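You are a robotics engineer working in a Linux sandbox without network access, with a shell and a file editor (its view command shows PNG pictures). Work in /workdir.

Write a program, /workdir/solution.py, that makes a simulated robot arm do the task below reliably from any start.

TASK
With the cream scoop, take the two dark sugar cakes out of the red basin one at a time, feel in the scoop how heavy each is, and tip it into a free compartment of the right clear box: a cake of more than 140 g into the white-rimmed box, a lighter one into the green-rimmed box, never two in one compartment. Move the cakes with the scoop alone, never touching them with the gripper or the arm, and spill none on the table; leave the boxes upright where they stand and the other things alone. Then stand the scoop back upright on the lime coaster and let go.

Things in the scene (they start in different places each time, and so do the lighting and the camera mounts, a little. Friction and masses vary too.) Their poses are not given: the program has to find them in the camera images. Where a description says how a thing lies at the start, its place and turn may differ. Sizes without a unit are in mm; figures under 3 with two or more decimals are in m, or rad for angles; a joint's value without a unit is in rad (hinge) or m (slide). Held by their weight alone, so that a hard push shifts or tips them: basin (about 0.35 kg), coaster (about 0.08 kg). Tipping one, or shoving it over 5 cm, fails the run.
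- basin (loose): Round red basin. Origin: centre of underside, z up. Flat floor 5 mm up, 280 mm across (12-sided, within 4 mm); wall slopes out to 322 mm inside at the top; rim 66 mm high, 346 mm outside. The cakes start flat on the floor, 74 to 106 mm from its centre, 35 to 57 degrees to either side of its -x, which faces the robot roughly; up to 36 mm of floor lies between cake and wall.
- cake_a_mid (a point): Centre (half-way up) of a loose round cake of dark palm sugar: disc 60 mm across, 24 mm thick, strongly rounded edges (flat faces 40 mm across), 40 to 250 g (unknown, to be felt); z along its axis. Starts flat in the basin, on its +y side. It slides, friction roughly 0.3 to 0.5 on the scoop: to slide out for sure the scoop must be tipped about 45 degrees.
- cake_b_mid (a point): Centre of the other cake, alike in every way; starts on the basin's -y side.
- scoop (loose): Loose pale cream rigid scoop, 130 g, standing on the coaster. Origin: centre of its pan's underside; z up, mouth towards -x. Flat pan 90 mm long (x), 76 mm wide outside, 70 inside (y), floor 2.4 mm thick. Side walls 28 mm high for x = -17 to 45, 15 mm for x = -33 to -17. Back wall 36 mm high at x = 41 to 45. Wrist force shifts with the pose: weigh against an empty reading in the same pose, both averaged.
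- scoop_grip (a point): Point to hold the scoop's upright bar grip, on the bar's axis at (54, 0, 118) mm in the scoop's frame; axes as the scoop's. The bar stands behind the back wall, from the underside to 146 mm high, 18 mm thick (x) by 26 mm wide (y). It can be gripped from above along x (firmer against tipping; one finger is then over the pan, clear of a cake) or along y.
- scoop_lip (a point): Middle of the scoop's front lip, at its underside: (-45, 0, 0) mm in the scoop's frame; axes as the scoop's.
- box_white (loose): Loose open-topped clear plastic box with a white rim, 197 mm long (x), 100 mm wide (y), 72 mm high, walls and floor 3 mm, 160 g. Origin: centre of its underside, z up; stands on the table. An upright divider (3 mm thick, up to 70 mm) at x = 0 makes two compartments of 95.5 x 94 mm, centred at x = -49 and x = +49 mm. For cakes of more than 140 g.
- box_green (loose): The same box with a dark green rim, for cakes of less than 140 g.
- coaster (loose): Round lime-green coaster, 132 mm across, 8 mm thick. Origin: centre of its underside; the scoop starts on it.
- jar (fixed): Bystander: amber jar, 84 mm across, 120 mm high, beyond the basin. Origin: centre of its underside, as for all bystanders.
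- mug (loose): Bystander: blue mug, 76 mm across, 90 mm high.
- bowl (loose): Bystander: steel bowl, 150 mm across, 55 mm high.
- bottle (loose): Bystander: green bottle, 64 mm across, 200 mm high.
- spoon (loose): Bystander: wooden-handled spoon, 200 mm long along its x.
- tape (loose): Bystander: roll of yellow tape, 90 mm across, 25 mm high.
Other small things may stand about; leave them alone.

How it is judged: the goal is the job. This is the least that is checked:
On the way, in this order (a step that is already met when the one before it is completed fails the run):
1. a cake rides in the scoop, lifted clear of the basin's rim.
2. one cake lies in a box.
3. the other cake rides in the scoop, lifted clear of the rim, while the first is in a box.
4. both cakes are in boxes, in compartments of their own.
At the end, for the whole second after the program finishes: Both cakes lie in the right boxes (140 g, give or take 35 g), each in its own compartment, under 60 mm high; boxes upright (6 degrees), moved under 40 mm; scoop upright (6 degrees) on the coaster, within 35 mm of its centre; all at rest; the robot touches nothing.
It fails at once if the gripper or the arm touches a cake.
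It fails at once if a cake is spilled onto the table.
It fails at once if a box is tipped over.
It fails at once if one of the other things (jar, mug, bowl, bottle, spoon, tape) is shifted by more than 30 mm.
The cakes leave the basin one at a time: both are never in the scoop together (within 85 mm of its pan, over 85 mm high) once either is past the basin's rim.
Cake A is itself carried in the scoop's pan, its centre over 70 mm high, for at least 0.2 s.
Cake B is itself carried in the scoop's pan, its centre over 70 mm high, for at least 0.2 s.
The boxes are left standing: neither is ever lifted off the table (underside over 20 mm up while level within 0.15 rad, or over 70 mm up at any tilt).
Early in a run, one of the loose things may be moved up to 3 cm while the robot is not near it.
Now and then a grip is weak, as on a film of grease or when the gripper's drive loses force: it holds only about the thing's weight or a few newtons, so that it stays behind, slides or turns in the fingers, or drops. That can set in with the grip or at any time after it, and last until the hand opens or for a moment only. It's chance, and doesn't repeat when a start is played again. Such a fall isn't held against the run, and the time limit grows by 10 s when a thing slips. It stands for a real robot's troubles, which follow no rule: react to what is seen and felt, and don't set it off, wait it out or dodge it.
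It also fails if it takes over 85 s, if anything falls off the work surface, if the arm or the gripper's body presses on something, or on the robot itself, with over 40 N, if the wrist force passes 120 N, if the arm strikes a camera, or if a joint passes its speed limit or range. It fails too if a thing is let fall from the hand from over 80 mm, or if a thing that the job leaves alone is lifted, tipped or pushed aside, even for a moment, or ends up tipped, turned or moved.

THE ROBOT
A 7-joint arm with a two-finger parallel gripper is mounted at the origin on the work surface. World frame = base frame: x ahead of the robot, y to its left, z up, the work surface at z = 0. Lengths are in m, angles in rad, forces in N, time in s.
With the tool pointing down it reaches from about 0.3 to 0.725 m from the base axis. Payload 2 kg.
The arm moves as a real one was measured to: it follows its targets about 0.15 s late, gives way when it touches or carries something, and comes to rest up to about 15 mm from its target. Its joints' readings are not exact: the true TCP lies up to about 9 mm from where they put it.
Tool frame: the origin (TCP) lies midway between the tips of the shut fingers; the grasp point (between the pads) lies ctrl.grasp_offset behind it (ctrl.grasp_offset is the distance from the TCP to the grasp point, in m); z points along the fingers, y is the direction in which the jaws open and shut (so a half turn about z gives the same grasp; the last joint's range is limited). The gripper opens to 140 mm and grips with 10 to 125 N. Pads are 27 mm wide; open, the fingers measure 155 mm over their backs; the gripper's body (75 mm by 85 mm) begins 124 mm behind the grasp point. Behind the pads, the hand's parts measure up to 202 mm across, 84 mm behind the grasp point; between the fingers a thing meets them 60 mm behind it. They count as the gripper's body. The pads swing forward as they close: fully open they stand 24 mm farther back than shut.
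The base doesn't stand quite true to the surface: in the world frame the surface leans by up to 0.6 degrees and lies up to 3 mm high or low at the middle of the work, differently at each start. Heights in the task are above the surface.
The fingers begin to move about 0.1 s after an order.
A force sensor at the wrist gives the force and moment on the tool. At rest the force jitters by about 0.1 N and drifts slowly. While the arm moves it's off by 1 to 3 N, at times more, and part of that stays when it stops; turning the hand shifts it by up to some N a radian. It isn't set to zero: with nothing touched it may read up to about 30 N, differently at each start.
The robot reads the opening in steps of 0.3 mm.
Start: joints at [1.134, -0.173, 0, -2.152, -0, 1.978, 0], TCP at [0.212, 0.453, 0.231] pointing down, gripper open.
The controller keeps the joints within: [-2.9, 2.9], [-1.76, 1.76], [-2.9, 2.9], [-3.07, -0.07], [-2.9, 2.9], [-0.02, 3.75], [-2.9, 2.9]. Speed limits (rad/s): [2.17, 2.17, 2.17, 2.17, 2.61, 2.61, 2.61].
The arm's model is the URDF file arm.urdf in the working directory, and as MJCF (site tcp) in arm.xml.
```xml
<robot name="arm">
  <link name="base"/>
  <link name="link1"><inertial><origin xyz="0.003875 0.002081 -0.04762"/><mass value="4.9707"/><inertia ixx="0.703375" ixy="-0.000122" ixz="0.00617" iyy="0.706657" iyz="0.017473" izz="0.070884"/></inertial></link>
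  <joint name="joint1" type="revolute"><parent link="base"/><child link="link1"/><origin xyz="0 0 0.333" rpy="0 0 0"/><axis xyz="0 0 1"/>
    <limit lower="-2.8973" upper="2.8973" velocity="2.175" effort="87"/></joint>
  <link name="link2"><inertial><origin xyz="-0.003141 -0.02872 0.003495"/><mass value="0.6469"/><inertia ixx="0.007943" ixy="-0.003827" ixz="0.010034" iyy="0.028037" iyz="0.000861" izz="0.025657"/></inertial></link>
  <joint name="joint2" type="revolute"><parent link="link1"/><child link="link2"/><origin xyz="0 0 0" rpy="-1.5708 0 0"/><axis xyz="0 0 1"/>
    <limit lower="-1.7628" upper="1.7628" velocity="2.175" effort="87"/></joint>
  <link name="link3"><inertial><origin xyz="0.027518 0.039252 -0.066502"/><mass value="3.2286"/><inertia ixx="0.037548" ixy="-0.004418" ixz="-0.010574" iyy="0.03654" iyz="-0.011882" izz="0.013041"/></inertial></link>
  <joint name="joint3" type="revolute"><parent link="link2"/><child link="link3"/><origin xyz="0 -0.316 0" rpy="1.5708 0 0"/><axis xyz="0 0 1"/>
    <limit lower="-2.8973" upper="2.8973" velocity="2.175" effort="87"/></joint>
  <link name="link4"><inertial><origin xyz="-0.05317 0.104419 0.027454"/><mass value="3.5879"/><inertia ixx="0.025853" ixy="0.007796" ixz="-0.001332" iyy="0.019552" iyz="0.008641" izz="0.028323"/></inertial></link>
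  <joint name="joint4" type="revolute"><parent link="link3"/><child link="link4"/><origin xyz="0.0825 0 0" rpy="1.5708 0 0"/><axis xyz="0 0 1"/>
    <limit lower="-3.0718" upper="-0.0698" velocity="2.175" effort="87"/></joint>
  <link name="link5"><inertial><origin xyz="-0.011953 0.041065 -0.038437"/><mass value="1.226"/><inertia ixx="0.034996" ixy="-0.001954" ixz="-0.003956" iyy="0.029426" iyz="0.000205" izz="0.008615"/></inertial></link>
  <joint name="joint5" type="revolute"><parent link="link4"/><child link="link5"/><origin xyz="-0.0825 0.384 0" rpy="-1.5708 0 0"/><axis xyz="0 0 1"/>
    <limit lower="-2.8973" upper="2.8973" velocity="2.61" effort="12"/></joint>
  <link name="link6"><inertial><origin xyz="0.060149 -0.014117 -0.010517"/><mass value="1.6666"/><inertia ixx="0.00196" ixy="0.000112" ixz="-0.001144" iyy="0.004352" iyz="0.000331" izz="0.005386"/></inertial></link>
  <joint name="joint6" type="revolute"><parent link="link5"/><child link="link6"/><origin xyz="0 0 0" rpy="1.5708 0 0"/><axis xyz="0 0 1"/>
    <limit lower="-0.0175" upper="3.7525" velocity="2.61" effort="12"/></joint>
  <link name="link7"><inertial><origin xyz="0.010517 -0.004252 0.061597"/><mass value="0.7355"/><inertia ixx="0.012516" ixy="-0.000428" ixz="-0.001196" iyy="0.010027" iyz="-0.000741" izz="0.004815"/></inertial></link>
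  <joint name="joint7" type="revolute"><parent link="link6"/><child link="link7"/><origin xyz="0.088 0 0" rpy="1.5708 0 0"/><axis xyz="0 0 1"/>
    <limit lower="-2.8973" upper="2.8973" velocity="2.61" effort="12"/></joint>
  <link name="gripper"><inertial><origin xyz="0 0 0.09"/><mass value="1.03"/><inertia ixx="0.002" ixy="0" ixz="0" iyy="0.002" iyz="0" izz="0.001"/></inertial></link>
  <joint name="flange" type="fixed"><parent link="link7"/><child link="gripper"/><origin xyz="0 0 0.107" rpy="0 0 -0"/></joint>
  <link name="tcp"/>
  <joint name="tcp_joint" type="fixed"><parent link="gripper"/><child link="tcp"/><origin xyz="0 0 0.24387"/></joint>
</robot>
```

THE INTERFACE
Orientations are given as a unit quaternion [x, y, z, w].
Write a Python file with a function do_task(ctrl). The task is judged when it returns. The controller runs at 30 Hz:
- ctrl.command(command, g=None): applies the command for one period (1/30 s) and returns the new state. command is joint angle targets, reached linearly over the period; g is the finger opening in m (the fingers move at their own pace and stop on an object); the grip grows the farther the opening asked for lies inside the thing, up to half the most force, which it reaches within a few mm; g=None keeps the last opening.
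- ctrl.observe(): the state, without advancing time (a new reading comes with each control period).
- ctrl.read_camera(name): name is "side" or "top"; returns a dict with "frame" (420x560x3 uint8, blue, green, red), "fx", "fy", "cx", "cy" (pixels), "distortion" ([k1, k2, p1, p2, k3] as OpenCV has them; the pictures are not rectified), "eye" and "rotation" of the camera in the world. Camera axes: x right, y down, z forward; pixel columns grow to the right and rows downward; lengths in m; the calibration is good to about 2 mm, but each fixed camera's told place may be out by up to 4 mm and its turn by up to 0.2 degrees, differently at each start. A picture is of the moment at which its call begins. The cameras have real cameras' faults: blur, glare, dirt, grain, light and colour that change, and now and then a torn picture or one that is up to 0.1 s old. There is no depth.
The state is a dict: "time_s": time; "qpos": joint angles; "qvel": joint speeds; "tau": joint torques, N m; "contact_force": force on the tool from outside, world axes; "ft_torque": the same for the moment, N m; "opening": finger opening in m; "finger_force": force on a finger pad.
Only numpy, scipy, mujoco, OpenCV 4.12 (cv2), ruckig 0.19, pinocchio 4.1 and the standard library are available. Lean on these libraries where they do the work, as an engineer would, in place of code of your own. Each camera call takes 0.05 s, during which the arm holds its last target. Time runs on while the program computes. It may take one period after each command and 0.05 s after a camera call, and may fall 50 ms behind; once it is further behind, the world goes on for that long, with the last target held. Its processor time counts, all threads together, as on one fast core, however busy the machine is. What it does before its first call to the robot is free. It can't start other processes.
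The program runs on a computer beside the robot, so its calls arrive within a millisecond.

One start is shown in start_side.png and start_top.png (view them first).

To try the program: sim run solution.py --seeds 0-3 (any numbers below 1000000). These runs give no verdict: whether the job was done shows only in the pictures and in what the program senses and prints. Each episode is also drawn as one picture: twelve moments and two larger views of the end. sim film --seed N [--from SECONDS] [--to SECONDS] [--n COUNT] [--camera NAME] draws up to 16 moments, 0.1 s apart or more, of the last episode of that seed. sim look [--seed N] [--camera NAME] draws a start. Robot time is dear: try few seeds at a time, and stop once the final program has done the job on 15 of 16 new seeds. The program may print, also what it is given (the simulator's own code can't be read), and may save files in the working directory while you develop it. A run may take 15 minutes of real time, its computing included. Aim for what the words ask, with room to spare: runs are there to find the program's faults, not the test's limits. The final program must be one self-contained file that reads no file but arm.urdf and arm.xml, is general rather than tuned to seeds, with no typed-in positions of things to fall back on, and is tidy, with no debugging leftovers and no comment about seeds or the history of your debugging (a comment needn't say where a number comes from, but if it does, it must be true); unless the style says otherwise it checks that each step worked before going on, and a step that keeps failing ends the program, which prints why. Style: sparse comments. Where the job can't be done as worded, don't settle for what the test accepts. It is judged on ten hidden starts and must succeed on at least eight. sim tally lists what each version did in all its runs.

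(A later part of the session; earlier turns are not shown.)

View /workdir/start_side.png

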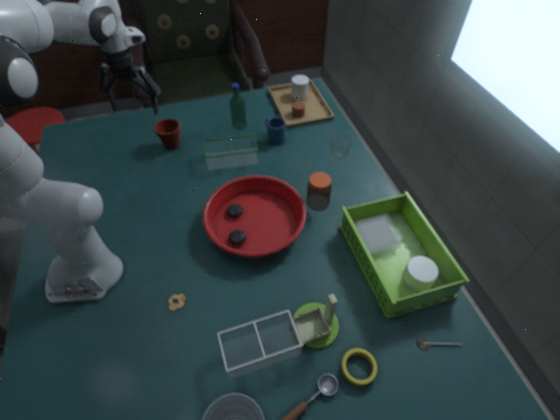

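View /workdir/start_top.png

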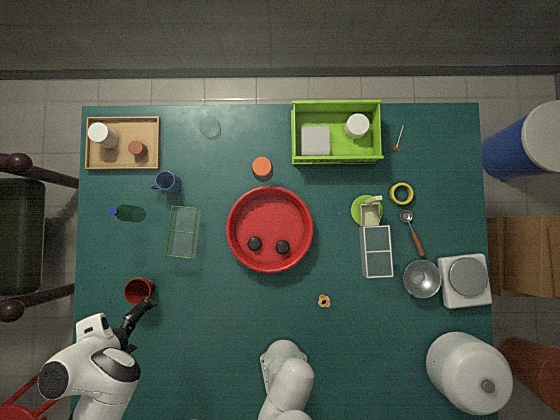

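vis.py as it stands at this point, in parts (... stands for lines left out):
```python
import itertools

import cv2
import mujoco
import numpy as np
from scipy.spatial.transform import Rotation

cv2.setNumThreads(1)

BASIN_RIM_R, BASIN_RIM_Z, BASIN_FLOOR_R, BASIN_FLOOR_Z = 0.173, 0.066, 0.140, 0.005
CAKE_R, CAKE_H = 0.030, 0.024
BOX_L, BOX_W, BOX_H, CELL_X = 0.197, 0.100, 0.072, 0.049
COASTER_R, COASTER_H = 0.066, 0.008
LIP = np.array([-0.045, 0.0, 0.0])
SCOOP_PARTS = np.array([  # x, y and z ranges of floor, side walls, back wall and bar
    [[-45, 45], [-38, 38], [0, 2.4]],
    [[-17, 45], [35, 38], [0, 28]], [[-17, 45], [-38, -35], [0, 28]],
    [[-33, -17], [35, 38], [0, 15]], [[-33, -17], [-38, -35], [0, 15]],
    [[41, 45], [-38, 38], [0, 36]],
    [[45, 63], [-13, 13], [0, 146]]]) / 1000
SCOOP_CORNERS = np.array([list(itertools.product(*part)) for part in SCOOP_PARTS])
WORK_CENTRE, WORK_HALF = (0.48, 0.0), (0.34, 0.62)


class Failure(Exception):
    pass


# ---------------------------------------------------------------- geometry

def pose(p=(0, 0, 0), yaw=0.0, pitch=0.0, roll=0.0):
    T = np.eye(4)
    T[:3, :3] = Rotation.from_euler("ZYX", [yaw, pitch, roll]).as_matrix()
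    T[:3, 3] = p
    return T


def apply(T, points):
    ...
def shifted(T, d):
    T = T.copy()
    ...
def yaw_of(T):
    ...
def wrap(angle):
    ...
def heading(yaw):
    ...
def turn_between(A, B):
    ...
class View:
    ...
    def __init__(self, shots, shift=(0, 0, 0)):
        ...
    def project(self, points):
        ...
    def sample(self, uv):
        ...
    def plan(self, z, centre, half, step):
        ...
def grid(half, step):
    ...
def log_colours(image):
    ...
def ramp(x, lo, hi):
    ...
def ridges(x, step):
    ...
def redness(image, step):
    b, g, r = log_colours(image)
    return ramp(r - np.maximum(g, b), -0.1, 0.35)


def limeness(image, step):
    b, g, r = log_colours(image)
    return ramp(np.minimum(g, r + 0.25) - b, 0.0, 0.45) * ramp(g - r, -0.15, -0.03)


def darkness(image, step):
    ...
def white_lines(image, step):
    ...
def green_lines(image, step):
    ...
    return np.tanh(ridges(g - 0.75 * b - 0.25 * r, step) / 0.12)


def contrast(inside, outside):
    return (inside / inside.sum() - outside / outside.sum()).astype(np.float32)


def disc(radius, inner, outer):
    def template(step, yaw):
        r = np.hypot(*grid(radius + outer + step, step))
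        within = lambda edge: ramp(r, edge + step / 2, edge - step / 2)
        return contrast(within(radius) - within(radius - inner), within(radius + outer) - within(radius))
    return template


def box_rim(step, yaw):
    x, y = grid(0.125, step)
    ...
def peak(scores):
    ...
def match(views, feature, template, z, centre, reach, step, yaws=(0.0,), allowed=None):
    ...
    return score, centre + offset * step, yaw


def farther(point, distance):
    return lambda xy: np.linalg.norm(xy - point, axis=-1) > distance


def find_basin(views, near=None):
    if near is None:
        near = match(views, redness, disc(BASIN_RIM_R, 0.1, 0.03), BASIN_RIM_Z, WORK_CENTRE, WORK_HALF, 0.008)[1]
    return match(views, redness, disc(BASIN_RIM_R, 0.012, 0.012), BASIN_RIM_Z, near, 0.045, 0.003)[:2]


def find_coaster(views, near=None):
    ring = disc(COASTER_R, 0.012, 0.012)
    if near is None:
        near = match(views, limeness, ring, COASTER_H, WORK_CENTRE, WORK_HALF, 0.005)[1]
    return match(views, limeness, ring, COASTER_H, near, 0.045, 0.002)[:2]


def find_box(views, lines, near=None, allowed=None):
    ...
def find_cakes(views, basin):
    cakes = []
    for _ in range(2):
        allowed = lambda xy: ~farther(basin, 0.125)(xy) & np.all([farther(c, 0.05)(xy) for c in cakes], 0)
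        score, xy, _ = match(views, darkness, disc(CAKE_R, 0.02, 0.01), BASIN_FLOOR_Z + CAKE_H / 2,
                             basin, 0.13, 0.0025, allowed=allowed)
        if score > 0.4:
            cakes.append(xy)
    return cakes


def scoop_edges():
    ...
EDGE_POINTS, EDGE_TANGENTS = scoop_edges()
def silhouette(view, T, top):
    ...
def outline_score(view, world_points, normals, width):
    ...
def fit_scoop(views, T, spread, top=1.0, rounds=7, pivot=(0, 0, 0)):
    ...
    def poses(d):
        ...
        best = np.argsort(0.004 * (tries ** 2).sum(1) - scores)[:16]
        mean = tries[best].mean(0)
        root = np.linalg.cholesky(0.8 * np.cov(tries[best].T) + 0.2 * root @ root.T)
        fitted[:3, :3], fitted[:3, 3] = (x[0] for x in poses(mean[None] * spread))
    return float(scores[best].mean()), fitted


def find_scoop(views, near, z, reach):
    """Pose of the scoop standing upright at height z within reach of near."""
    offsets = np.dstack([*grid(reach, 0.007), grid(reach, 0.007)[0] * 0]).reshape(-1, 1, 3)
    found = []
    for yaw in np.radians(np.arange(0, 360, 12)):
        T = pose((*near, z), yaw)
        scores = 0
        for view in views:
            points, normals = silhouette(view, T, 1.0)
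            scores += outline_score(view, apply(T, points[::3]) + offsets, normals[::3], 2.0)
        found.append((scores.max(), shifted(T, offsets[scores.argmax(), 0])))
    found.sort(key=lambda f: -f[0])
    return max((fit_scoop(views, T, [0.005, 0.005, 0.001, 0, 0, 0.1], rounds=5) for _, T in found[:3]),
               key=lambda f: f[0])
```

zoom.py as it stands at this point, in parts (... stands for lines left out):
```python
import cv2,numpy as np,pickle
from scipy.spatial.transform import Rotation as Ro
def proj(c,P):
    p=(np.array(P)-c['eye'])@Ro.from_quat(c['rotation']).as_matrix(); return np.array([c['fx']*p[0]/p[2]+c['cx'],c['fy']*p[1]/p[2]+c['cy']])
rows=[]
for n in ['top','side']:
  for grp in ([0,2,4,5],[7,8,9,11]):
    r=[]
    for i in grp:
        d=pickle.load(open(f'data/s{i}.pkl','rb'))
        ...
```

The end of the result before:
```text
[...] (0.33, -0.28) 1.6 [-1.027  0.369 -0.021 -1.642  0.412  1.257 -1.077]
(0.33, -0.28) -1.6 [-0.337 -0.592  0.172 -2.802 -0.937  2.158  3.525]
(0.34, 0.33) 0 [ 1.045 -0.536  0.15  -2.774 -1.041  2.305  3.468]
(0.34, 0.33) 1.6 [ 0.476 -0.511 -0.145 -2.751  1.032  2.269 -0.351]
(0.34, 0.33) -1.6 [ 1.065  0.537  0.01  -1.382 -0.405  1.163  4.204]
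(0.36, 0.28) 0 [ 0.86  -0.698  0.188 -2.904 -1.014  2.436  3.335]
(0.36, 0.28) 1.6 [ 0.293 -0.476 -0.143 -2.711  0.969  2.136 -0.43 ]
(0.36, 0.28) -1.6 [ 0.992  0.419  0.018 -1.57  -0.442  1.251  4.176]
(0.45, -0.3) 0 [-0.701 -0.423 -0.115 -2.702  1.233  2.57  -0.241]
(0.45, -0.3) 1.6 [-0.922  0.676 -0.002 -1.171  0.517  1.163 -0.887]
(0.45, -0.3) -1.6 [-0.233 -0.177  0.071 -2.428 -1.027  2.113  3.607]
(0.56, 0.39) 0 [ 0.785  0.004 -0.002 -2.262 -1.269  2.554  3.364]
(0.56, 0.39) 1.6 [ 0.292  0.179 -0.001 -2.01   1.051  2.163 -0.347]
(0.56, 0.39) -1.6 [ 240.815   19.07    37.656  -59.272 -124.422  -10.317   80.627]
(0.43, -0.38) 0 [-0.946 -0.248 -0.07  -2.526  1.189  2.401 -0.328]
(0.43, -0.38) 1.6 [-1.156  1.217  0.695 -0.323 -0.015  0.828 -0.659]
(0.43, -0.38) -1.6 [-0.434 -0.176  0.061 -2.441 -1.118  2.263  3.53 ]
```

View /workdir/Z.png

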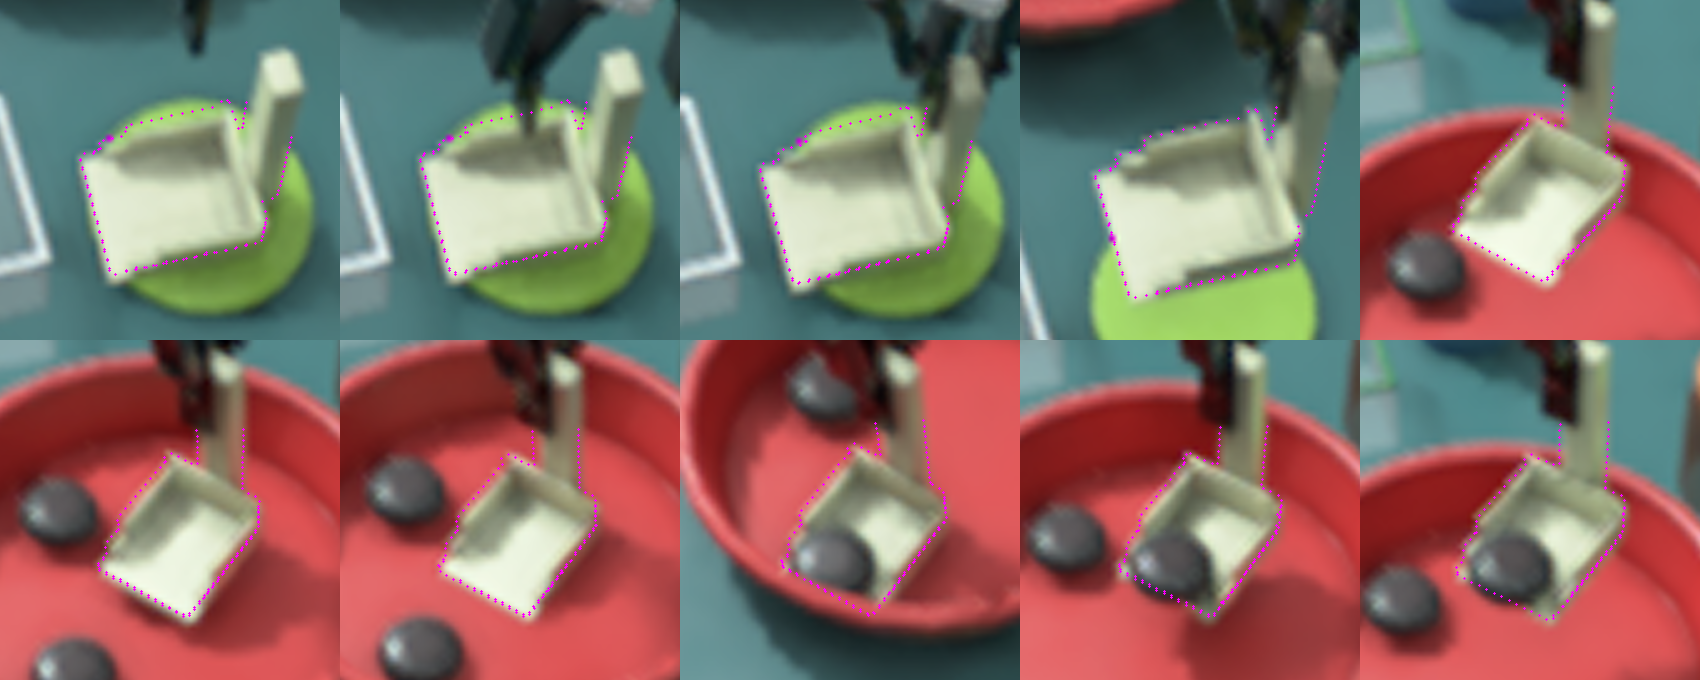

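```bash
cd /workdir; python - <<'E'
s=open('vis.py').read()
s=s.replace('''    b, g, r = log_colours(image)
    red = r - np.maximum(g, b)
    level = max(np.percentile(red, 70), 0.2)
    return 1 - ramp(red, 0.15 * level, 0.85 * level)
''','''    red = image[..., 2] - 0.5 * image[..., 1]
    return ramp(red / max(np.percentile(red, 65), 1), 0.85, 0.3)
''')
s=s.replace('''def disc(radius, inner, outer):
    def template(step, yaw):
        r = np.hypot(*grid(radius + outer + step, step))
        within = lambda edge: ramp(r, edge + step / 2, edge - step / 2)
''','''def disc(radius, inner, outer, omit=(0, 0)):
    """Template of a round edge, less the arc that faces the direction omit."""
    def template(step, yaw):
        x, y = grid(radius + outer + step, step)
        r = np.hypot(x, y)
        arc = x * omit[0] + y * omit[1] <= 0.3 * r
        within = lambda edge: arc * ramp(r, edge + step / 2, edge - step / 2)
''')
a=s.index('def find_basin'); b=s.index('def find_coaster')
s=s[:a]+'''def find_basin(view, near=None):
    if near is None:
        near = match([view], redness, disc(BASIN_RIM_R, 0.1, 0.03), BASIN_RIM_Z, WORK_CENTRE, WORK_HALF, 0.008)[1]
    # Seen at a slant, the outside of the near wall hides where the rim ends.
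    to_eye = view.eye[:2] - near
    slant = np.linalg.norm(to_eye)
    rim = disc(BASIN_RIM_R, 0.012, 0.012, to_eye / slant * (slant > 0.4))
    return match([view], redness, rim, BASIN_RIM_Z, near, 0.045, 0.003)[:2]


'''+s[b:]
s=s.replace('''        if score > 0.4:
            cakes.append(xy)
    return cakes
''','''        if score > 0.35:
            cakes.append(xy)
    return cakes


def cake_in_pan(view, T):
    """How far the cake's centre lies behind the lip, or None if the pan is empty."""
    def shade(points):
        return view.sample(view.project(apply(T, points)))[..., 1:].mean(-1)

    x, y = grid((0.036, 0.028), 0.004)
    cream = np.percentile(shade(np.dstack([x, y, np.full_like(x, 0.0024)])), 90)
    x, y = grid(0.028, 0.004)
    spot = np.c_[x.ravel(), y.ravel(), np.full(x.size, 0.015)][np.hypot(x, y).ravel() < 0.029]
    depths = np.arange(0.0, 0.066, 0.002)
    ratio = ramp(shade(spot + LIP + depths[:, None, None] * [1, 0, 0]) / cream, 0.3, 0.75).mean(1)
    print("   pan", ratio.min().round(2), depths[ratio.argmin()])  #DBG
    return depths[ratio.argmin()] if ratio.min() < 0.4 else None


def cake_in_cell(view, cell):
    dark = lambda image, step: -np.log(image.mean(-1) + 12)
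    return match([view], dark, disc(0.024, 0.024, 0.018), 0.018, cell, 0.03, 0.003)[0]
''')
open('vis.py','w').write(s)
E
cat > body.py <<'E'


# ---------------------------------------------------------------- the arm

def lip_pose(x):
    """The scoop's pose for x = (lip x, y, z, yaw, pitch); a positive pitch lifts the mouth."""
    return pose(x[:3], x[3], x[4]) @ pose(-LIP)


def lip_coordinates(T, yaw_near=0.0):
    return np.r_[apply(T, LIP), yaw_near + wrap(yaw_of(T) - yaw_near), np.arcsin(-T[2, 0])]


def smooth(u):
    u = np.clip(u, 0, 1)
    return u ** 3 * (10 - 15 * u + 6 * u * u)


class Kinematics:
    def __init__(self):
        self.model = mujoco.MjModel.from_xml_path("arm.xml")
        self.data = mujoco.MjData(self.model)
        self.low, self.high = self.model.jnt_range.T

    def forward(self, q):
        self.data.qpos[:] = q
        mujoco.mj_kinematics(self.model, self.data)
        T = np.eye(4)
        T[:3, :3], T[:3, 3] = self.data.site_xmat[0].reshape(3, 3), self.data.site_xpos[0]
        return T

    def jacobian(self):
        J = np.zeros((6, 7))
        mujoco.mj_comPos(self.model, self.data)
        mujoco.mj_jacSite(self.model, self.data, J[:3], J[3:], 0)
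        return J

    def inverse(self, T, q, iterations=3):
        for _ in range(iterations):
            now = self.forward(q)
            J = self.jacobian()
            inverse = J.T @ np.linalg.inv(J @ J.T + 1e-4 * np.eye(6))
            posture = 0.1 * (np.clip(q, self.low + 0.35, self.high - 0.35) - q)
            posture[2] -= 0.02 * q[2]
            dq = inverse @ (np.r_[T[:3, 3] - now[:3, 3], turn_between(now, T)] - J @ posture) + posture
            q = np.clip(q + dq / max(1, np.abs(dq).max() / 0.3), self.low + 0.04, self.high - 0.04)
        return q

    def hides(self, q, eye, point, radius):
        """Whether the arm, the fingers aside, comes between an eye and a patch round point."""
        self.forward(q)
        joints = self.data.xpos[1:]
        joints = np.vstack([joints, (joints[-1] + self.data.site_xpos[0]) / 2])
        links = np.linspace(joints[:-1], joints[1:], 6).reshape(-1, 3) - eye
        ray = (point - eye) / np.linalg.norm(point - eye)
        depth = links @ ray
        gap = np.linalg.norm(links - depth[:, None] * ray, axis=1)
        return bool((gap < 0.075 + radius * depth / np.linalg.norm(point - eye)).any())


class Arm:
    """Moves the scoop's lip, whether the scoop is held or only about to be."""

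    def __init__(self, ctrl):
        self.ctrl, self.kin = ctrl, Kinematics()
        self.state = ctrl.observe()
        self.q = np.array(self.state["qpos"])
        self.nominal_grip = np.eye(4)
        self.nominal_grip[:3, :3] = [[0, 1, 0], [1, 0, 0], [0, 0, -1]]
        self.nominal_grip[:3, 3] = (BAR_X, 0, GRIP_Z - ctrl.grasp_offset)
        self.grip = self.nominal_grip
        self.target = self.kin.forward(self.q)
        self.recent = deque([self.target], maxlen=6)
        self.trim = np.zeros(6)
        self.opening = None
        self.holding = False

    def tool(self):
        return self.kin.forward(self.state["qpos"])

    def scoop(self):
        return self.tool() @ np.linalg.inv(self.grip)

    def lip_target(self):
        return lip_coordinates(self.target @ np.linalg.inv(self.grip))

    def step(self, target=None, trim=1.0):
        """One period. The trim integrates away the error that friction and load leave."""
        if target is not None:
            self.target = target
        self.recent.append(self.target)
        due, now = self.recent[0], self.tool()
        error = np.r_[due[:3, 3] - now[:3, 3], turn_between(now, due)]
        error -= np.clip(error, -DEADBAND, DEADBAND)
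        travel = np.linalg.norm(self.target[:3, 3] - due[:3, 3]) + 0.2 * np.linalg.norm(turn_between(due, self.target))
        self.trim = np.clip(self.trim + trim * 0.13 / (1 + (travel / 0.02) ** 2) * error, -TRIM_LIMIT, TRIM_LIMIT)
        T = shifted(self.target, self.trim[:3])
        T[:3, :3] = Rotation.from_rotvec(self.trim[3:]).as_matrix() @ T[:3, :3]
        dq = self.kin.inverse(T, self.q) - self.q
        self.q = self.q + dq / max(1, np.abs(dq).max() / (MAX_JOINT_SPEED * DT))
        self.state = self.ctrl.command(self.q, self.opening)
        if self.holding and self.state["opening"] < 0.010:
            raise Slip("the scoop has left the fingers")

    def wait(self, seconds, trim=1.0):
        """Holds the target and returns the mean force."""
        forces = []
        for _ in range(round(seconds / DT)):
            self.step(trim=trim)
            forces.append(self.state["contact_force"])
        return np.mean(forces, 0)

    def move(self, *legs, overlap=0.35):
        """Runs through (lip coordinates, seconds) legs, each starting before the last has ended."""
        start = last = self.lip_target()
        parts, end, before = [], 0.0, 0.0
        for x, seconds in legs:
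            begin = end - overlap * min(seconds, before)
            parts.append((x - last, begin, seconds))
            last, end, before = x, begin + seconds, seconds
        for t in np.arange(DT, end + DT, DT):
            self.step(lip_pose(start + sum(d * smooth((t - t0) / span) for d, t0, span in parts)) @ self.grip)

    def time_to(self, x, origin=None):
        d = x - (self.lip_target() if origin is None else origin)
        return max(0.6, 2.7 * np.sqrt(np.linalg.norm(d[:3])), 1.4 * abs(d[3]))

    def touch_down(self, depth):
        """Lowers the scoop until it bears on something; returns the force read while it hung free."""
        free = self.wait(0.2)
        start = self.target
        for drop in np.arange(0, depth, 0.025 * DT):
            self.step(shifted(start, (0, 0, -drop)), trim=ALL_BUT_Z)
            if self.state["contact_force"][2] - free[2] > 2.2:
                return free
        raise Slip("the scoop found nothing to stand on")

    def set_fingers(self, opening):
        self.opening = opening
        for k in range(45):
            before = self.state["opening"]
            self.step(trim=0)
            if k > 8 and abs(self.state["opening"] - before) < 0.0002:
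                return

    def can_follow(self, path):
        q = self.q
        for x in path:
            T = lip_pose(x) @ self.grip
            q = self.kin.inverse(T, q, 10)
            margin = min((q - self.kin.low).min(), (self.kin.high - q).min())
            if margin < 0.2 or np.linalg.norm(self.kin.forward(q)[:3, 3] - T[:3, 3]) > 0.003:
                return False
        return True


# ---------------------------------------------------------------- the job

class Job:
    def __init__(self, ctrl):
        self.ctrl, self.arm = ctrl, Arm(ctrl)
        self.shift = {"top": np.zeros(3), "side": np.zeros(3)}
        self.filled = []
        self.tare = self.mass = None

    def say(self, text):
        print(f"{self.arm.state['time_s']:5.1f} s: {text}")

    def view(self, name):
        return View([self.ctrl.read_camera(name) for _ in range(3)], self.shift[name])

    def clear(self, views, xy, radius):
        return [v for v in views if not self.arm.kin.hides(self.arm.state["qpos"], v.eye, np.r_[xy, 0.04], radius)]

    # ---- looking

    def survey(self):
        for _ in range(TRIES):
            views = top, side = self.view("top"), self.view("side")
            score, from_top = find_basin(top)
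            side_score, from_side = find_basin(side, from_top)
            if min(score, side_score) < 0.4 or np.linalg.norm(from_side - from_top) > 0.025:
                missing = "basin"
                continue
            # Both cameras' told places are a little out: make them agree on the basin.
            self.basin = (from_top + from_side) / 2
            for name, view, seen in (("top", top, from_top), ("side", side, from_side)):
                self.shift[name][:2] += self.basin - seen
                view.eye[:2] += self.basin - seen
            self.cakes = find_cakes(views, self.basin)
            white = find_box(views, white_lines)
            green = find_box(views, green_lines, allowed=farther(white[1], 0.1))
            self.boxes = {"white": white[1:], "green": green[1:]}
            coaster_score, self.coaster = find_coaster(views)
            scoop_score, self.scoop = find_scoop(views, self.coaster, COASTER_H, 0.035)
            print("   survey", from_side - from_top, self.basin, self.cakes, white, green, coaster_score, self.coaster, scoop_score, lip_coordinates(self.scoop))  #DBG
            found = {"cakes": len(self.cakes) == 2, "white box": white[0] > 0.2, "green box": green[0] > 0.2,
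                     "coaster": coaster_score > 0.25, "scoop": scoop_score > 0.35}
            missing = ", ".join(name for name, ok in found.items() if not ok)
            if not missing:
                self.home_yaw = yaw_of(self.scoop)
                return
        raise Failure(f"cannot find the {missing}")

    def update_basin(self, views):
        seen = [find_basin(v, self.basin) for v in self.clear(views, self.basin, 0.05) or views[-1:]]
        seen = [xy for score, xy in seen if score > 0.4]
        if seen:
            moved = np.mean(seen, 0) - self.basin
            self.basin = self.basin + moved
            self.cakes = [c + moved for c in self.cakes]
        found = find_cakes(self.clear(views, self.basin, 0.08) or views[-1:], self.basin)
        print("   basin", seen, found, self.cakes)  #DBG
        expected = 2 - len(self.filled)
        if len(found) >= expected:
            self.cakes = found[:expected]

    def update_box(self, views, colour):
        clear = self.clear(views, self.boxes[colour][0], 0.04) or views
        score, xy, yaw = find_box(clear, white_lines if colour == "white" else green_lines, self.boxes[colour])
        print("   box", colour, len(clear), score, xy - self.boxes[colour][0], yaw - self.boxes[colour][1])  #DBG
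        if score > 0.2:
            self.boxes[colour] = xy, yaw

    def cell(self, colour, end):
        xy, yaw = self.boxes[colour]
        return xy + end * CELL_X * heading(yaw)

    def check_grip(self, side, height_doubt=0.002, adopt=True):
        """Finds the held scoop in the side picture and corrects the grip by it; returns its pose."""
        arm = self.arm
        expected = arm.scoop()
        for attempt in range(2):
            score, T = fit_scoop([side], expected, [0.009, 0.009, height_doubt, 0.03, 0.012, 0.02],
                                 top=0.08, pivot=(0, 0, 0.02))
            off = apply(T, LIP) - apply(expected, LIP)
            print("   grip", round(score, 2), (off * 1000).round(1), Rotation.from_matrix(expected[:3, :3].T @ T[:3, :3]).as_rotvec(), "track", ((arm.tool() - arm.target)[:3, 3] * 1000).round(1), turn_between(arm.target, arm.tool()), arm.state["finger_force"])  #DBG
            if score > 0.33 and np.linalg.norm(off) < 0.018:
                if adopt:
                    arm.grip = np.linalg.inv(shifted(expected, off)) @ arm.tool()
                return T
            side = self.view("side")
        raise Slip("the scoop is not where the hand should hold it")

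    # ---- the scoop

    def pick_up(self):
        arm = self.arm
        arm.grip, arm.opening = arm.nominal_grip, OPEN
        for _ in range(TRIES):
            hover = lip_coordinates(self.scoop) + [0, 0, 0.11, 0, 0]
            arm.move((hover, arm.time_to(hover)))
            arm.wait(0.2)
            side = self.view("side")
            score, T = find_scoop([side], self.scoop[:2, 3], self.scoop[2, 3], 0.035, yaw_of(self.scoop))
            off = np.linalg.norm(apply(T, (BAR_X, 0, 0)) - apply(self.scoop, (BAR_X, 0, 0)))
            print("   hover", score, off)  #DBG
            if score < 0.35 or off < 0.009:
                break
            self.scoop = T
        self.update_basin([self.view("top"), side])
        grasp = lip_coordinates(self.scoop)
        arm.move((grasp, 1.1))
        arm.wait(0.45)
        arm.set_fingers(0.0)
        arm.holding = True
        if not 0.013 < arm.state["opening"] < 0.022:
            raise Slip("the fingers missed the bar")
        arm.move((np.r_[grasp[:2], CARRY_Z, grasp[3], 0], 1.1))

    def put_back(self):
        arm = self.arm
        top = self.view("top")
        lip = lambda: self.coaster + (LIP[0] - 0.005) * heading(self.home_yaw)
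        above = np.r_[lip(), CARRY_Z, self.home_yaw, 0]
        arm.move((above, arm.time_to(above)))
        arm.wait(0.3)
        self.check_grip(self.view("side"))
        arm.move((np.r_[lip(), COASTER_H + 0.018, self.home_yaw, 0], 1.2))
        arm.wait(0.2)
        arm.touch_down(0.045)
        self.let_go()

    def let_go(self):
        arm = self.arm
        arm.holding = False
        arm.wait(0.2, trim=0)
        self.scoop = arm.scoop()
        arm.set_fingers(OPEN)
        arm.move((arm.lip_target() + [0, 0, 0.12, 0, 0], 0.9))

    # ---- the cakes

    def read_load(self):
        """Mean downward force over one slow bob, which averages out the sensor's stickiness."""
        arm, forces = self.arm, []
        start = arm.target
        taus = []  #DBG
        for phase in np.linspace(0, 2 * np.pi, 42):
            arm.step(shifted(start, (0, 0, 0.007 * (1 - np.cos(phase)))), trim=0)
            forces.append(-arm.state["contact_force"][2])
        forces += [-arm.wait(DT, trim=0)[2] for _ in range(6)]
        print("   load", np.mean(forces).round(3), -arm.wait(0.3, trim=0)[2].round(3))  #DBG
        return np.mean(forces)

    def sweep_line(self):
        """Lip coordinates in front of the next cake and at the wall behind it."""
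        cake = self.cakes[0]
        out = cake - self.basin
        radial = np.arctan2(-out[1], -out[0])
        for turn in (0, 0.15, 0.3, 0.45):
            yaw = radial - np.sign(radial) * turn
            ahead = -heading(yaw)
            beside = abs(out[0] * ahead[1] - out[1] * ahead[0])
            reach = np.sqrt(BASIN_FLOOR_R ** 2 - (0.038 + beside / 2) ** 2) - out @ ahead
            start = np.r_[cake - (CAKE_R + 0.02) * ahead, BASIN_FLOOR_Z, yaw, SWEEP_PITCH]
            end = np.r_[cake + reach * ahead, start[2:]]
            if self.arm.can_follow([start, end]):
                return start, end
        raise Failure("the cake lies where the scoop cannot sweep")

    def sweep(self, free, end):
        """Slides the lip along the floor under a light pressure, until the cake is pushed onto the pan."""
        arm = self.arm
        start = arm.lip_target()
        floor, ahead = arm.tool()[2, 3], -heading(end[3])
        way = end[:2] - start[:2]
        along, aside = (way @ ahead) * ahead, way - (way @ ahead) * ahead
        seconds, push = 0.6 + np.linalg.norm(along) / 0.055, 0.0
        for t in np.arange(DT, seconds + 0.3, DT):
            x = start.copy()
            x[:2] += along * (1 - np.cos(np.pi * min(t / seconds, 1))) / 2 + aside * smooth(t / 0.5)
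            force = arm.state["contact_force"] - free
            arm.trim[2] += 0.00008 * np.clip(force[2] - PRESS, -3, 6)
            arm.step(lip_pose(x) @ arm.grip, trim=ALL_BUT_Z)
            push += 0.3 * (-force[:2] @ ahead - push)
            if floor - arm.tool()[2, 3] > 0.010:
                raise Slip("the bar slides in the fingers")
            if push > 9:
                break
        print("   swept", push, (apply(arm.scoop(), LIP) - end[:3]).round(4), force)  #DBG

    def scoop_cake(self):
        arm = self.arm
        for _ in range(TRIES):
            start, end = self.sweep_line()
            self.scale = np.r_[start[:2], WEIGH_Z, start[3], CARRY_PITCH]
            self.go_to(self.scale)
            side = self.view("side")
            self.check_grip(side)
            self.update_basin([side])
            self.tare = self.read_load()
            self.read_load()  #DBG
            start, end = self.sweep_line()
            arm.move((start + [0, 0, 0.016, 0, 0], 0.9))
            free = arm.touch_down(0.04)
            arm.wait(0.15, trim=0)
            sunk = BASIN_FLOOR_Z - apply(arm.scoop(), LIP)[2]
            print("   sunk", sunk)  #DBG
            if abs(sunk) > 0.016:
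                raise Slip("the scoop touches down at the wrong height")
            arm.grip = np.linalg.inv(shifted(arm.scoop(), (0, 0, sunk))) @ arm.tool()
            self.check_grip(self.view("side"), height_doubt=0.0)
            self.sweep(free, end)
            raised = np.r_[arm.lip_target()[:2] + 0.004 * heading(end[3]), WEIGH_Z, end[3], CARRY_PITCH]
            arm.move((raised, 1.0), (self.scale, 1.0))
            arm.wait(0.3)
            side = self.view("side")
            depth = cake_in_pan(side, self.check_grip(side, adopt=False))
            if depth is not None:
                self.cakes.pop(0)
                return
            self.say("the sweep came up empty")
            self.update_basin([side])
        raise Failure("cannot get the cake into the scoop")

    def weigh(self):
        loads = [self.read_load()]
        loads.append(self.read_load())  #DBG
        self.mass = (np.mean(loads) - self.tare) / 9.81

    def go_to(self, x):
        """Moves to x, by way of the carrying height if it is not close by."""
        arm = self.arm
        here = arm.lip_target()
        if np.linalg.norm(x[:2] - here[:2]) < 0.1 and here[2] > WEIGH_Z - 0.005:
            legs = [(x, arm.time_to(x))]
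        else:
            up, over = np.r_[here[:2], max(here[2], CARRY_Z), here[3:]], np.r_[x[:2], CARRY_Z, x[3:]]
            legs = [(up, 0.9)] * bool(up[2] - here[2] > 0.01) + [(over, arm.time_to(over, up))]
            legs += [(x, 0.9)] * bool(CARRY_Z - x[2] > 0.01)
        arm.move(*legs, overlap=0.45)
        arm.wait(0.3)

    def tipping_path(self, colour, end):
        cell, box_yaw = self.cell(colour, end), self.boxes[colour][1]
        for turn in sorted(np.arange(-1.6, 1.61, 0.2), key=abs):
            yaw = box_yaw + turn
            lip = cell + 0.028 * heading(yaw)
            path = [np.r_[lip, z, yaw, pitch] for z, pitch in
                    ((CARRY_Z, CARRY_PITCH), (BOX_H + 0.018, -0.2), (BOX_H + 0.009, -0.45), (BOX_H + 0.009, TIP_PITCH))]
            if self.arm.can_follow(path):
                return path
        raise Failure(f"cannot tip into the {colour} box")

    def deliver(self):
        arm = self.arm
        colour = "white" if self.mass > HEAVY else "green"
        views = self.view("top"), self.view("side")
        self.update_box(views, colour)
        score, xy = find_coaster(self.clear(views, self.coaster, 0.04) or views, self.coaster)
        if score > 0.25:
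            self.coaster = xy
        end = min((e for e in (-1, 1) if (colour, e) not in self.filled), key=lambda e: np.linalg.norm(self.cell(colour, e)))
        self.say(f"the cake weighs {self.mass * 1000:.0f} g and goes into the {colour} box")
        above, low, sliding, steep = self.tipping_path(colour, end)
        print("   tip", above, self.cell(colour, end), score)  #DBG
        self.go_to(above)
        self.check_grip(self.view("side"))
        for _ in range(TRIES):
            arm.move((low, 1.0), (sliding, 1.1), (steep, 1.1), overlap=0.5)
            arm.wait(0.4)
            arm.move((np.r_[above[:4], 0], 1.6))
            arm.wait(0.2)
            side = self.view("side")
            if cake_in_pan(side, self.check_grip(side, adopt=False)) is None:
                self.filled.append((colour, end))
                self.update_basin([self.view("top"), side])
                return
        raise Failure("the cake does not slide out of the scoop")

    def run(self):
        self.survey()
        self.pick_up()
        while len(self.filled) < 2:
            self.scoop_cake()
            self.weigh()
            self.deliver()
        self.put_back()
        views = self.view("top"), self.view("side")
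        print("   cells", [(c, e, [round(cake_in_cell(v, self.cell(c, e)), 2) for v in views]) for c in self.boxes for e in (-1, 1)])  #DBG


def do_task(ctrl):
    job = Job(ctrl)
    try:
        job.run()
        job.say("done")
    except (Failure, Slip) as reason:
        job.say(f"stopped: {reason}")
E
python - <<'E'
s=open('vis.py').read()
s=s.replace('import itertools\n','import itertools\nfrom collections import deque\n')
s=s.replace('''WORK_CENTRE, WORK_HALF''','''BAR_X = 0.054
HEAVY = 0.140

DT = 1 / 30
TRIES = 3
GRIP_Z, OPEN = 0.110, 0.075
CARRY_Z, WEIGH_Z = 0.125, 0.048
CARRY_PITCH, SWEEP_PITCH, TIP_PITCH = 0.12, -0.08, -0.82
PRESS = 3.0
MAX_JOINT_SPEED = 1.8
DEADBAND = np.array([0.0005] * 3 + [0.003] * 3)
TRIM_LIMIT = np.array([0.02] * 3 + [0.07] * 3)
ALL_BUT_Z = np.array([1, 1, 0, 1, 1, 1])
WORK_CENTRE, WORK_HALF''',1)
s=s.replace('''class Failure(Exception):
    pass
''','''class Failure(Exception):
    """A step has kept failing."""


class Slip(Exception):
    """The scoop no longer sits in the hand as it should."""
''')
s=s.replace("def find_scoop(views, near, z, reach):","def find_scoop(views, near, z, reach, yaw_near=None):")
s=s.replace("    for yaw in np.radians(np.arange(0, 360, 12)):","    for yaw in np.radians(np.arange(0, 360, 12)) if yaw_near is None else yaw_near + np.radians([-24, -12, 0, 12, 24]):")
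open('vis.py','w').write(s)
E
cat > wrap.py <<'E'


import pickle, traceback
np.set_printoptions(precision=3, suppress=True, linewidth=250, legacy='1.25')
_real = do_task
class _Proxy:
    def __init__(s, c): s.c = c; s.grasp_offset = c.grasp_offset; s.L = []; s.P = []
    def observe(s): return s.c.observe()
    def command(s, q, g=None):
        g = _hook(s, g)
        st = s.c.command(q, g); s.L.append(dict(st, cmd=np.array(q), g=g)); return st
    def read_camera(s, n):
        r = s.c.read_camera(n); s.P.append((n, s.c.observe(), r)); return r
def _hook(s, g): return g
def do_task(ctrl):
    p = _Proxy(ctrl)
    try: _real(p)
    except Exception: print(traceback.format_exc())
    finally:
        k = abs(hash(p.P[0][2]['eye'][0])) % 100000
        print('LOG', k); pickle.dump((p.L, p.P), open(f'/workdir/logs/{k}.pkl', 'wb'))
E
mkdir -p logs
cat > mk.sh <<'E'
cat vis.py body.py | grep -v '#DBG' > solution.py
cat vis.py body.py wrap.py > dev.py
E
sh mk.sh; python - <<'E'
import pickle
from dev import *
class C:
    grasp_offset=.0188
    def __init__(s,i): s.d=pickle.load(open(f'data/s{i}.pkl','rb')); s.k=0; s.q=np.array([1.134,-.173,0,-2.152,0,1.978,0])
    def observe(s): return dict(qpos=s.q,time_s=0)
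    def read_camera(s,n): s.k+=1; return s.d[n][s.k%3]
import time
for i in range(12):
    j=Job(C(i)); j.survey(); j.arm.q=np.array([0,.2,0,-2.1,0,2.3,-1.5]); t=time.process_time()
    print([round(j.tipping_path(c,e)[0][3],2) for c in sorted(j.boxes,key=lambda c:j.boxes[c][0][1]) for e in(-1,1)],time.process_time()-t, [np.array(find_cakes([j.view(n)],j.basin))-j.basin for n in('top','side')][1].tolist().__len__(),j.sweep_line()[0][3],j.cakes.pop(0)-j.basin,j.sweep_line()[0][3],j.cakes[0]-j.basin)
E
```

```text
   survey [-0.003 -0.002] [0.606 0.029] [array([ 0.528, -0.034]), array([0.557, 0.104])] (0.622096598148346, array([ 0.395, -0.291]), -0.03490658503988659) (0.4968550205230713, array([0.504, 0.327]), -0.05235987755982988) 0.6215358972549438 [ 0.598 -0.313] 0.6309736414408595 [ 0.534 -0.304  0.009 -0.133 -0.   ]
[-1.43, -0.83, -0.05, -0.45] 0.1438365319999999 2 0.6784669157349001 [-0.078 -0.063] -0.9917917646894211 [-0.049  0.075]
   survey [-0.001 -0.011] [0.578 0.042] [array([ 0.546, -0.048]), array([0.493, 0.079])] (0.48983702063560486, array([ 0.398, -0.3  ]), -0.017453292519943295) (0.5194253325462341, array([0.465, 0.394]), -0.05235987755982988) 0.6934672594070435 [ 0.608 -0.289] 0.5411722695473032 [ 0.55  -0.29   0.009 -0.067 -0.   ]
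[-1.42, -0.82, -0.05, -0.25] 0.133049019 2 0.9334040173286058 [-0.031 -0.089] -0.4156129275193302 [-0.085  0.037]
   survey [ 0.003 -0.003] [ 0.52  -0.015] [array([ 0.45 , -0.065]), array([0.466, 0.071])] (0.6359167695045471, array([ 0.386, -0.286]), -0.08726646259971647) (0.500217854976654, array([0.461, 0.311]), -0.12217304763960307) 0.6815415024757385 [ 0.564 -0.348] 0.5685621201362696 [ 0.505 -0.356  0.009  0.166 -0.   ]
[-1.49, -0.89, -0.12, -0.12] 0.0831578740000003 2 0.6219074674131725 [-0.07 -0.05] -1.00859802253365 [-0.054  0.085]
   survey [ 0.001 -0.002] [0.576 0.006] [array([ 0.488, -0.043]), array([0.531, 0.091])] (0.6213418841362, array([ 0.421, -0.331]), 0.05235987755982988) (0.5912036299705505, array([0.469, 0.384]), -0.03490658503988659) 0.5932745933532715 [ 0.584 -0.289] 0.5188692510241413 [ 0.523 -0.286  0.009  0.084 -0.   ]
[-1.15, -0.55, -0.03, -0.43] 0.07529846699999965 2 0.5048871428287613 [-0.089 -0.049] -1.079356094447331 [-0.046  0.085]
   survey [-0.    -0.003] [0.523 0.009] [array([ 0.458, -0.06 ]), array([0.444, 0.078])] (0.5657420754432678, array([0.415, 0.36 ]), 0.05235987755982988) (0.7049018740653992, array([ 0.391, -0.294]), -0.03490658503988659) 0.5268057584762573 [ 0.564 -0.278] 0.5687195518793035 [ 0.501 -0.288  0.009  0.181 -0.   ]
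[-1.43, -0.83, 0.05, 0.05] 0.07451577900000039 2 0.8180832781338098 [-0.065 -0.069] -0.7207866089909011 [-0.079  0.069]
   survey [-0.001 -0.001] [0.5   0.068] [array([0.42 , 0.022]), array([0.435, 0.136])] (0.3410118818283081, array([0.418, 0.38 ]), 0.06981317007977318) (0.6810626983642578, array([ 0.435, -0.285]), -0.10471975511965977) 0.6064926981925964 [ 0.602 -0.249] 0.6274465610691369 [ 0.546 -0.255  0.009  0.101 -0.   ]
[-1.3, -0.3, 0.07, 0.07] 0.11330337100000065 2 0.5201007061592862 [-0.08  -0.046] -0.8070026253869378 [-0.065  0.068]
   survey [0.001 0.005] [ 0.576 -0.008] [array([0.54 , 0.069]), array([ 0.506, -0.069])] (0.5333099365234375, array([0.42 , 0.357]), 0.05235987755982988) (0.7026079297065735, array([ 0.384, -0.37 ]), -0.017453292519943295) 0.6362840533256531 [ 0.575 -0.334] 0.561037944795475 [ 0.517 -0.33   0.009 -0.281 -0.   ]
[-1.22, -0.62, 0.05, 0.05] 0.1469560809999999 2 -1.1249035160254537 [-0.037  0.077] 0.7081416780446108 [-0.071 -0.06 ]
   survey [-0.001  0.003] [0.525 0.021] [array([ 0.457, -0.034]), array([0.466, 0.097])] (0.5890306830406189, array([0.468, 0.354]), 0.10471975511965977) (0.7249982357025146, array([ 0.417, -0.277]), 0.05235987755982988) 0.5666072368621826 [ 0.593 -0.228] 0.5234824015854327 [ 0.531 -0.248  0.009  0.268 -0.   ]
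[-1.35, -0.35, 0.1, -0.3] 0.12041443900000015 2 0.675020791432516 [-0.068 -0.054] -0.9164975094653371 [-0.059  0.077]
   survey [-0.001 -0.006] [0.522 0.024] [array([0.459, 0.078]), array([ 0.465, -0.052])] (0.618611752986908, array([ 0.39 , -0.325]), -0.017453292519943295) (0.6827349662780762, array([0.462, 0.293]), 0.03490658503988659) 0.6247963309288025 [ 0.577 -0.338] 0.5767290556283422 [ 0.513 -0.342  0.009  0.02  -0.   ]
[-1.42, -0.42, 0.03, 0.03] 0.08496063300000145 2 -0.6971772116009776 [-0.064  0.053] 0.9238974804474173 [-0.057 -0.076]
   survey [-0.01  -0.004] [0.593 0.003] [array([ 0.539, -0.079]), array([0.519, 0.06 ])] (0.4953533411026001, array([ 0.385, -0.365]), 0.06981317007977318) (0.5319693684577942, array([0.396, 0.373]), 0.05235987755982988) 0.6189390420913696 [ 0.551 -0.321] 0.5370231441963054 [ 0.499 -0.344  0.009  0.537 -0.   ]
[-1.13, -0.53, 0.05, 0.05] 0.1253431599999999 2 0.8379329404424175 [-0.054 -0.082] -0.6546889325581193 [-0.074  0.057]
   survey [0.003 0.003] [ 0.52  -0.046] [array([ 0.445, -0.086]), array([0.471, 0.024])] (0.3798617720603943, array([0.417, 0.329]), 0.08726646259971647) (0.6074300408363342, array([ 0.417, -0.324]), 0.10471975511965977) 0.6089650392532349 [ 0.617 -0.286] 0.6634315720838131 [ 0.557 -0.294  0.009  0.052 -0.   ]
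[-1.1, -0.5, 0.09, 0.09] 0.1589934270000004 2 0.4963373729319709 [-0.075 -0.041] -0.9608816310093301 [-0.049  0.069]
   survey [ 0.004 -0.003] [0.569 0.01 ] [array([0.501, 0.071]), array([ 0.525, -0.067])] (0.505553126335144, array([ 0.401, -0.304]), 0.06981317007977318) (0.5086269974708557, array([0.443, 0.29 ]), 0.12217304763960307) 0.5051748752593994 [ 0.577 -0.266] 0.6096351944477043 [ 0.522 -0.248  0.009 -0.495 -0.   ]
[-1.33, -0.33, -0.08, 0.12] 0.15728599300000035 2 -0.7342791040476558 [-0.068  0.061] 0.9073968289211466 [-0.043 -0.077]
```

```bash
cd /workdir; python - <<'E'
s=open('body.py').read()
s=s.replace('''            margin = min((q - self.kin.low).min(), (self.kin.high - q).min())
            if margin < 0.2 or np''','''            cramped = (np.minimum(q - self.kin.low, self.kin.high - q) < JOINT_MARGIN).any()
            if cramped or np''')
s=s.replace('''self.cakes = found[:expected]
''','''self.cakes = sorted(found[:expected], key=lambda c: np.linalg.norm(c - views[-1].eye[:2]))
''')
a=s.index('    def tipping_path'); b=s.index('    def deliver')
s=s[:a]+'''    def plan_tipping(self, colour):
        """A free compartment and a path that tips into it, as nearly along the box as the arm allows."""
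        free = sorted((end for end in (-1, 1) if (colour, end) not in self.filled),
                      key=lambda end: np.linalg.norm(self.cell(colour, end)))
        for turn, end in itertools.product(sorted(np.arange(-8, 9) * 0.2, key=abs), free):
            yaw = self.boxes[colour][1] + turn
            lip = self.cell(colour, end) + 0.028 * heading(yaw)
            path = [np.r_[lip, z, yaw, pitch] for z, pitch in
                    ((CARRY_Z, CARRY_PITCH), (BOX_H + 0.018, -0.2), (BOX_H + 0.009, -0.45), (BOX_H + 0.009, TIP_PITCH))]
            if self.arm.can_follow(path):
                return end, path
        raise Failure(f"cannot tip into the {colour} box")

'''+s[b:]
import re
s=re.sub(r'        end = min\(\(e for.*\n','',s)
s=s.replace("above, low, sliding, steep = self.tipping_path(colour, end)","end, (above, low, sliding, steep) = self.plan_tipping(colour)")
open('body.py','w').write(s)
s=open('vis.py').read()
s=s.replace("MAX_JOINT_SPEED = 1.8\n","MAX_JOINT_SPEED = 1.8\nJOINT_MARGIN = np.array([0.2] * 6 + [0.12])\n")
open('vis.py','w').write(s)
E
sh mk.sh; time sim run dev.py --seeds 1-2
```

```text
seed 1: stopped at 85.00 s: out of time (85.0 s, 0.56 s of it while the program computed)
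  peaks (forces smoothed over 0.04 s; joint_speed as a share of its limit): {'wrist_N': 21.92, 'joint_speed': 0.89}
  printed:
       survey [-0.001 -0.011] [0.578 0.042] [array([ 0.546, -0.048]), array([0.493, 0.079])] (0.48931097984313965, array([ 0.398, -0.3  ]), -0.017453292519943295) (0.5188068747520447, array([0.465, 0.394]), -0.05235987755982988) 0.6932796835899353 [ 0.608 -0.289] 0.5407892531193944 [ 0.55  -0.289  0.009 -0.067 -0.   ]
       hover 0.5556923652600516 0.009111934491738426
       hover 0.552080078384142 0.00154027503200422
       basin [array([0.578, 0.041]), array([0.577, 0.043])] [array([ 0.547, -0.05 ]), array([0.494, 0.077])] [array([ 0.546, -0.047]), array([0.493, 0.079])]
       grip 0.75 [10.4  0.8  0.4] [ 0.    -0.001 -0.003] track [ 0.6 -1.  -0.6] [ 0.    -0.006  0.008] 60.652810372774866
       basin [array([0.577, 0.042])] [array([ 0.548, -0.046]), array([0.492, 0.082])] [array([ 0.546, -0.05 ]), array([0.493, 0.077])]
       load 3.714 3.667
       load 3.602 3.927
       sunk -0.0021432189966424185
       grip 0.69 [-2.4 -0.2  0.1] [ 0.014  0.002 -0.005] track [-0.   2.   8.8] [ 0.01  -0.006 -0.002] 60.87272219359875
       swept 1.779503422372767 [-0.    -0.003  0.001] [1.295 0.957 3.13 ]
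       grip 0.72 [2.9 3.2 0.4] [-0.004  0.002  0.002] track [ 1.3 -0.6 -0.8] [-0.003  0.006 -0.013] 60.615060142627044
       pan 0.16 0.002
       load 4.681 4.467
       load 4.628 4.697
       box green 2 0.5339767932891846 [-0.     0.001] 0.0
     24.9 s: the cake weighs 96 g and goes into the green box
       tip [ 0.444  0.395  0.125 -0.052  0.12 ] [0.416 0.397] 0.8525408506393433
       grip 0.48 [-12.    2.1   0.1] [ 0.004 -0.002  0.004] track [ 1.8 -2.5  0.5] [-0.002 -0.003 -0.021] 60.60572359645448
       grip 0.58 [-0.4  3.1  0.5] [0.004 0.    0.004] track [ 1.1  4.6 -1.4] [-0.011  0.02   0.002] 63.55503886552469
       pan 0.8 0.0
       basin [array([0.573, 0.03 ]), array([0.573, 0.031])] [array([0.489, 0.068])] [array([0.488, 0.071])]
       grip 0.52 [4.  7.3 0.2] [-0.057 -0.005  0.031] track [ 4.9  1.5 -1.4] [0.01  0.    0.004] 63.637941020715516
       basin [array([0.573, 0.031])] [array([0.489, 0.071])] [array([0.489, 0.068])]
       load 3.616 3.389
       load 3.594 3.37
       sunk 0.0025249401320121276
       grip 0.5 [-4.2  1.9 -0.4] [-0.035 -0.01   0.023] track [ 1.8 -2.   8.2] [-0.007  0.002 -0.003] 63.8976458273828
       swept 2.896133599785442 [-0.001  0.002  0.   ] [ 3.011 -0.61   2.948]
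       grip 0.5 [ 4.7 -1.4 -0.1] [-0.029 -0.004  0.022] track [ 3.9  0.3 -1.3] [-0.     0.015  0.001] 63.57317298752605
       pan 0.94 0.0
     45.9 s: the sweep came up empty
       basin [array([0.552, 0.04 ])] [array([0.45, 0.09])] [array([0.467, 0.081])]
       grip 0.5 [ 3.7 -3.2 -0.4] [-0.024 -0.007  0.026] track [-7.1  1.2  1.4] [0.005 0.003 0.007] 63.466915230274026
       basin [array([0.552, 0.04 ])] [array([0.45, 0.09])] [array([0.45, 0.09])]
       load 3.501 3.475
       load 3.357 2.946
       sunk -0.00012313346056489188
       grip 0.49 [-5.6  1.9 -0.4] [-0.033 -0.01   0.018] track [ 1.7 -1.   8.4] [-0.005  0.001 -0.006] 63.95808611065149
       swept 2.7409601619777875 [-0.     0.001 -0.   ] [ 3.027 -0.247  2.859]
       grip 0.54 [ 5.6 -0.2  0.1] [-0.023 -0.005  0.018] track [ 2.8  0.3 -1.7] [-0.001  0.013 -0.   ] 63.56836145390844
       pan 0.94 0.0
     57.3 s: the sweep came up empty
       basin [array([0.535, 0.048])] [array([0.436, 0.1  ])] [array([0.433, 0.099])]
       grip 0.51 [ 5.5 -1.9 -0.4] [-0.028 -0.006  0.025] track [-5.7  0.2  2. ] [0.006 0.007 0.009] 63.45161593264493
       basin [array([0.535, 0.049])] [array([0.436, 0.101])] [array([0.436, 0.1  ])]
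       load 3.647 3.706
       load 3.602 3.367
       sunk -0.0004418585290907719
       grip 0.49 [-5.   2.8 -0.5] [-0.031 -0.011  0.017] track [ 1.7 -1.   7.9] [-0.005  0.001 -0.006] 63.97188423201442
       swept 1.8662998007218456 [-0.001  0.001 -0.   ] [2.18  0.191 2.672]
       grip 0.44 [5.4 0.7 0. ] [-0.008 -0.003  0.015] track [ 2.8 -0.3 -1.7] [-0.002  0.014 -0.   ] 63.356647449290904
       pan 0.34 0.022
       load 5.274 5.323
       load 5.202 4.951
       box white 2 0.48762038350105286 [-0.  0.] 0.0
     72.7 s: the cake weighs 162 g and goes into the white box
       tip [ 0.473 -0.312  0.125 -0.417  0.12 ] [ 0.447 -0.301] 0.8585432171821594
       grip 0.36 [12.6 -6.4 -0.1] [-0.006  0.001  0.002] track [3.5 1.3 0.7] [0.006 0.006 0.011] 63.36618672728946
       grip 0.49 [-3.4  0.9  0.3] [-0.016 -0.001  0.024] track [ 3.2 -2.5 -1.7] [0.016 0.022 0.001] 70.9430832205945
       pan 0.85 0.0
       basin [array([0.535, 0.048])] [] []
       grip 0.55 [-1.3 -7.  -0.7] [-0.011  0.001 -0.002] track [-0.9 -5.6  0.6] [-0.004  0.009  0.007] 70.97257879235734
    LOG 28032
seed 2: ran (25.75 s, 0.52 s of it while the program computed)
  peaks (forces smoothed over 0.04 s; joint_speed as a share of its limit): {'wrist_N': 5.12, 'joint_speed': 0.69}
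  printed:
       survey [ 0.003 -0.003] [ 0.52  -0.015] [array([ 0.45 , -0.065]), array([0.466, 0.071])] (0.6381049752235413, array([ 0.386, -0.286]), -0.08726646259971647) (0.4975135028362274, array([0.461, 0.311]), -0.12217304763960307) 0.6813586950302124 [ 0.564 -0.348] 0.5674951594274266 [ 0.505 -0.355  0.009  0.158 -0.   ]
       hover 0.5449398153070004 0.005908687118816795
       basin [array([ 0.52 , -0.015]), array([ 0.519, -0.015])] [array([ 0.45 , -0.066]), array([0.466, 0.068])] [array([ 0.45 , -0.065]), array([0.466, 0.071])]
       grip 0.49 [ 1.8  9.2 -0.1] [ 0.011 -0.004  0.018] track [ 1.5  0.2 -1.9] [ 0.002 -0.004  0.002] 60.9676730632782
       basin [array([ 0.52 , -0.015])] [array([ 0.452, -0.063]), array([0.466, 0.075])] [array([ 0.45 , -0.066]), array([0.467, 0.068])]
       load 9.299 9.121
       load 9.12 9.091
       sunk -0.0028510498024334656
       grip 0.43 [ 1.6  1.5 -0.1] [-0.006 -0.003  0.012] track [1.9 1.6 9. ] [ 0.006 -0.003 -0.001] 61.05807065963745
       swept 2.302923649874174 [-0.001  0.    -0.001] [1.779 1.52  3.153]
       grip 0.44 [ 4.9  6.9 -0.2] [0.017 0.002 0.01 ] track [ 2.8 -0.2 -1.7] [0.003 0.014 0.   ] 60.82007646560669
       pan 0.56 0.01
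     20.3 s: the sweep came up empty
       basin [array([ 0.514, -0.02 ])] [array([0.459, 0.068]), array([0.517, 0.006])] [array([ 0.446, -0.068]), array([0.46 , 0.069])]
       grip 0.46 [-6.7 36.6  0.3] [-0.02  -0.002  0.002] track [-0.5  1.1  0.3] [-0.003 -0.003 -0.023] 60.807902812957764
       grip 0.46 [-6.5 37.1  0.2] [-0.009 -0.003  0.003] track [-0.5  1.1  0.3] [-0.003 -0.003 -0.023] 60.807902812957764
     23.9 s: stopped: the scoop is not where the hand should hold it
    LOG 78976
seed 1 drawn, picture: /workdir/pics/film_15_1.png
seed 2 drawn, picture: /workdir/pics/film_15_2.png
2 run

real	3m41.213s
user	0m0.064s
sys	0m0.046s
```

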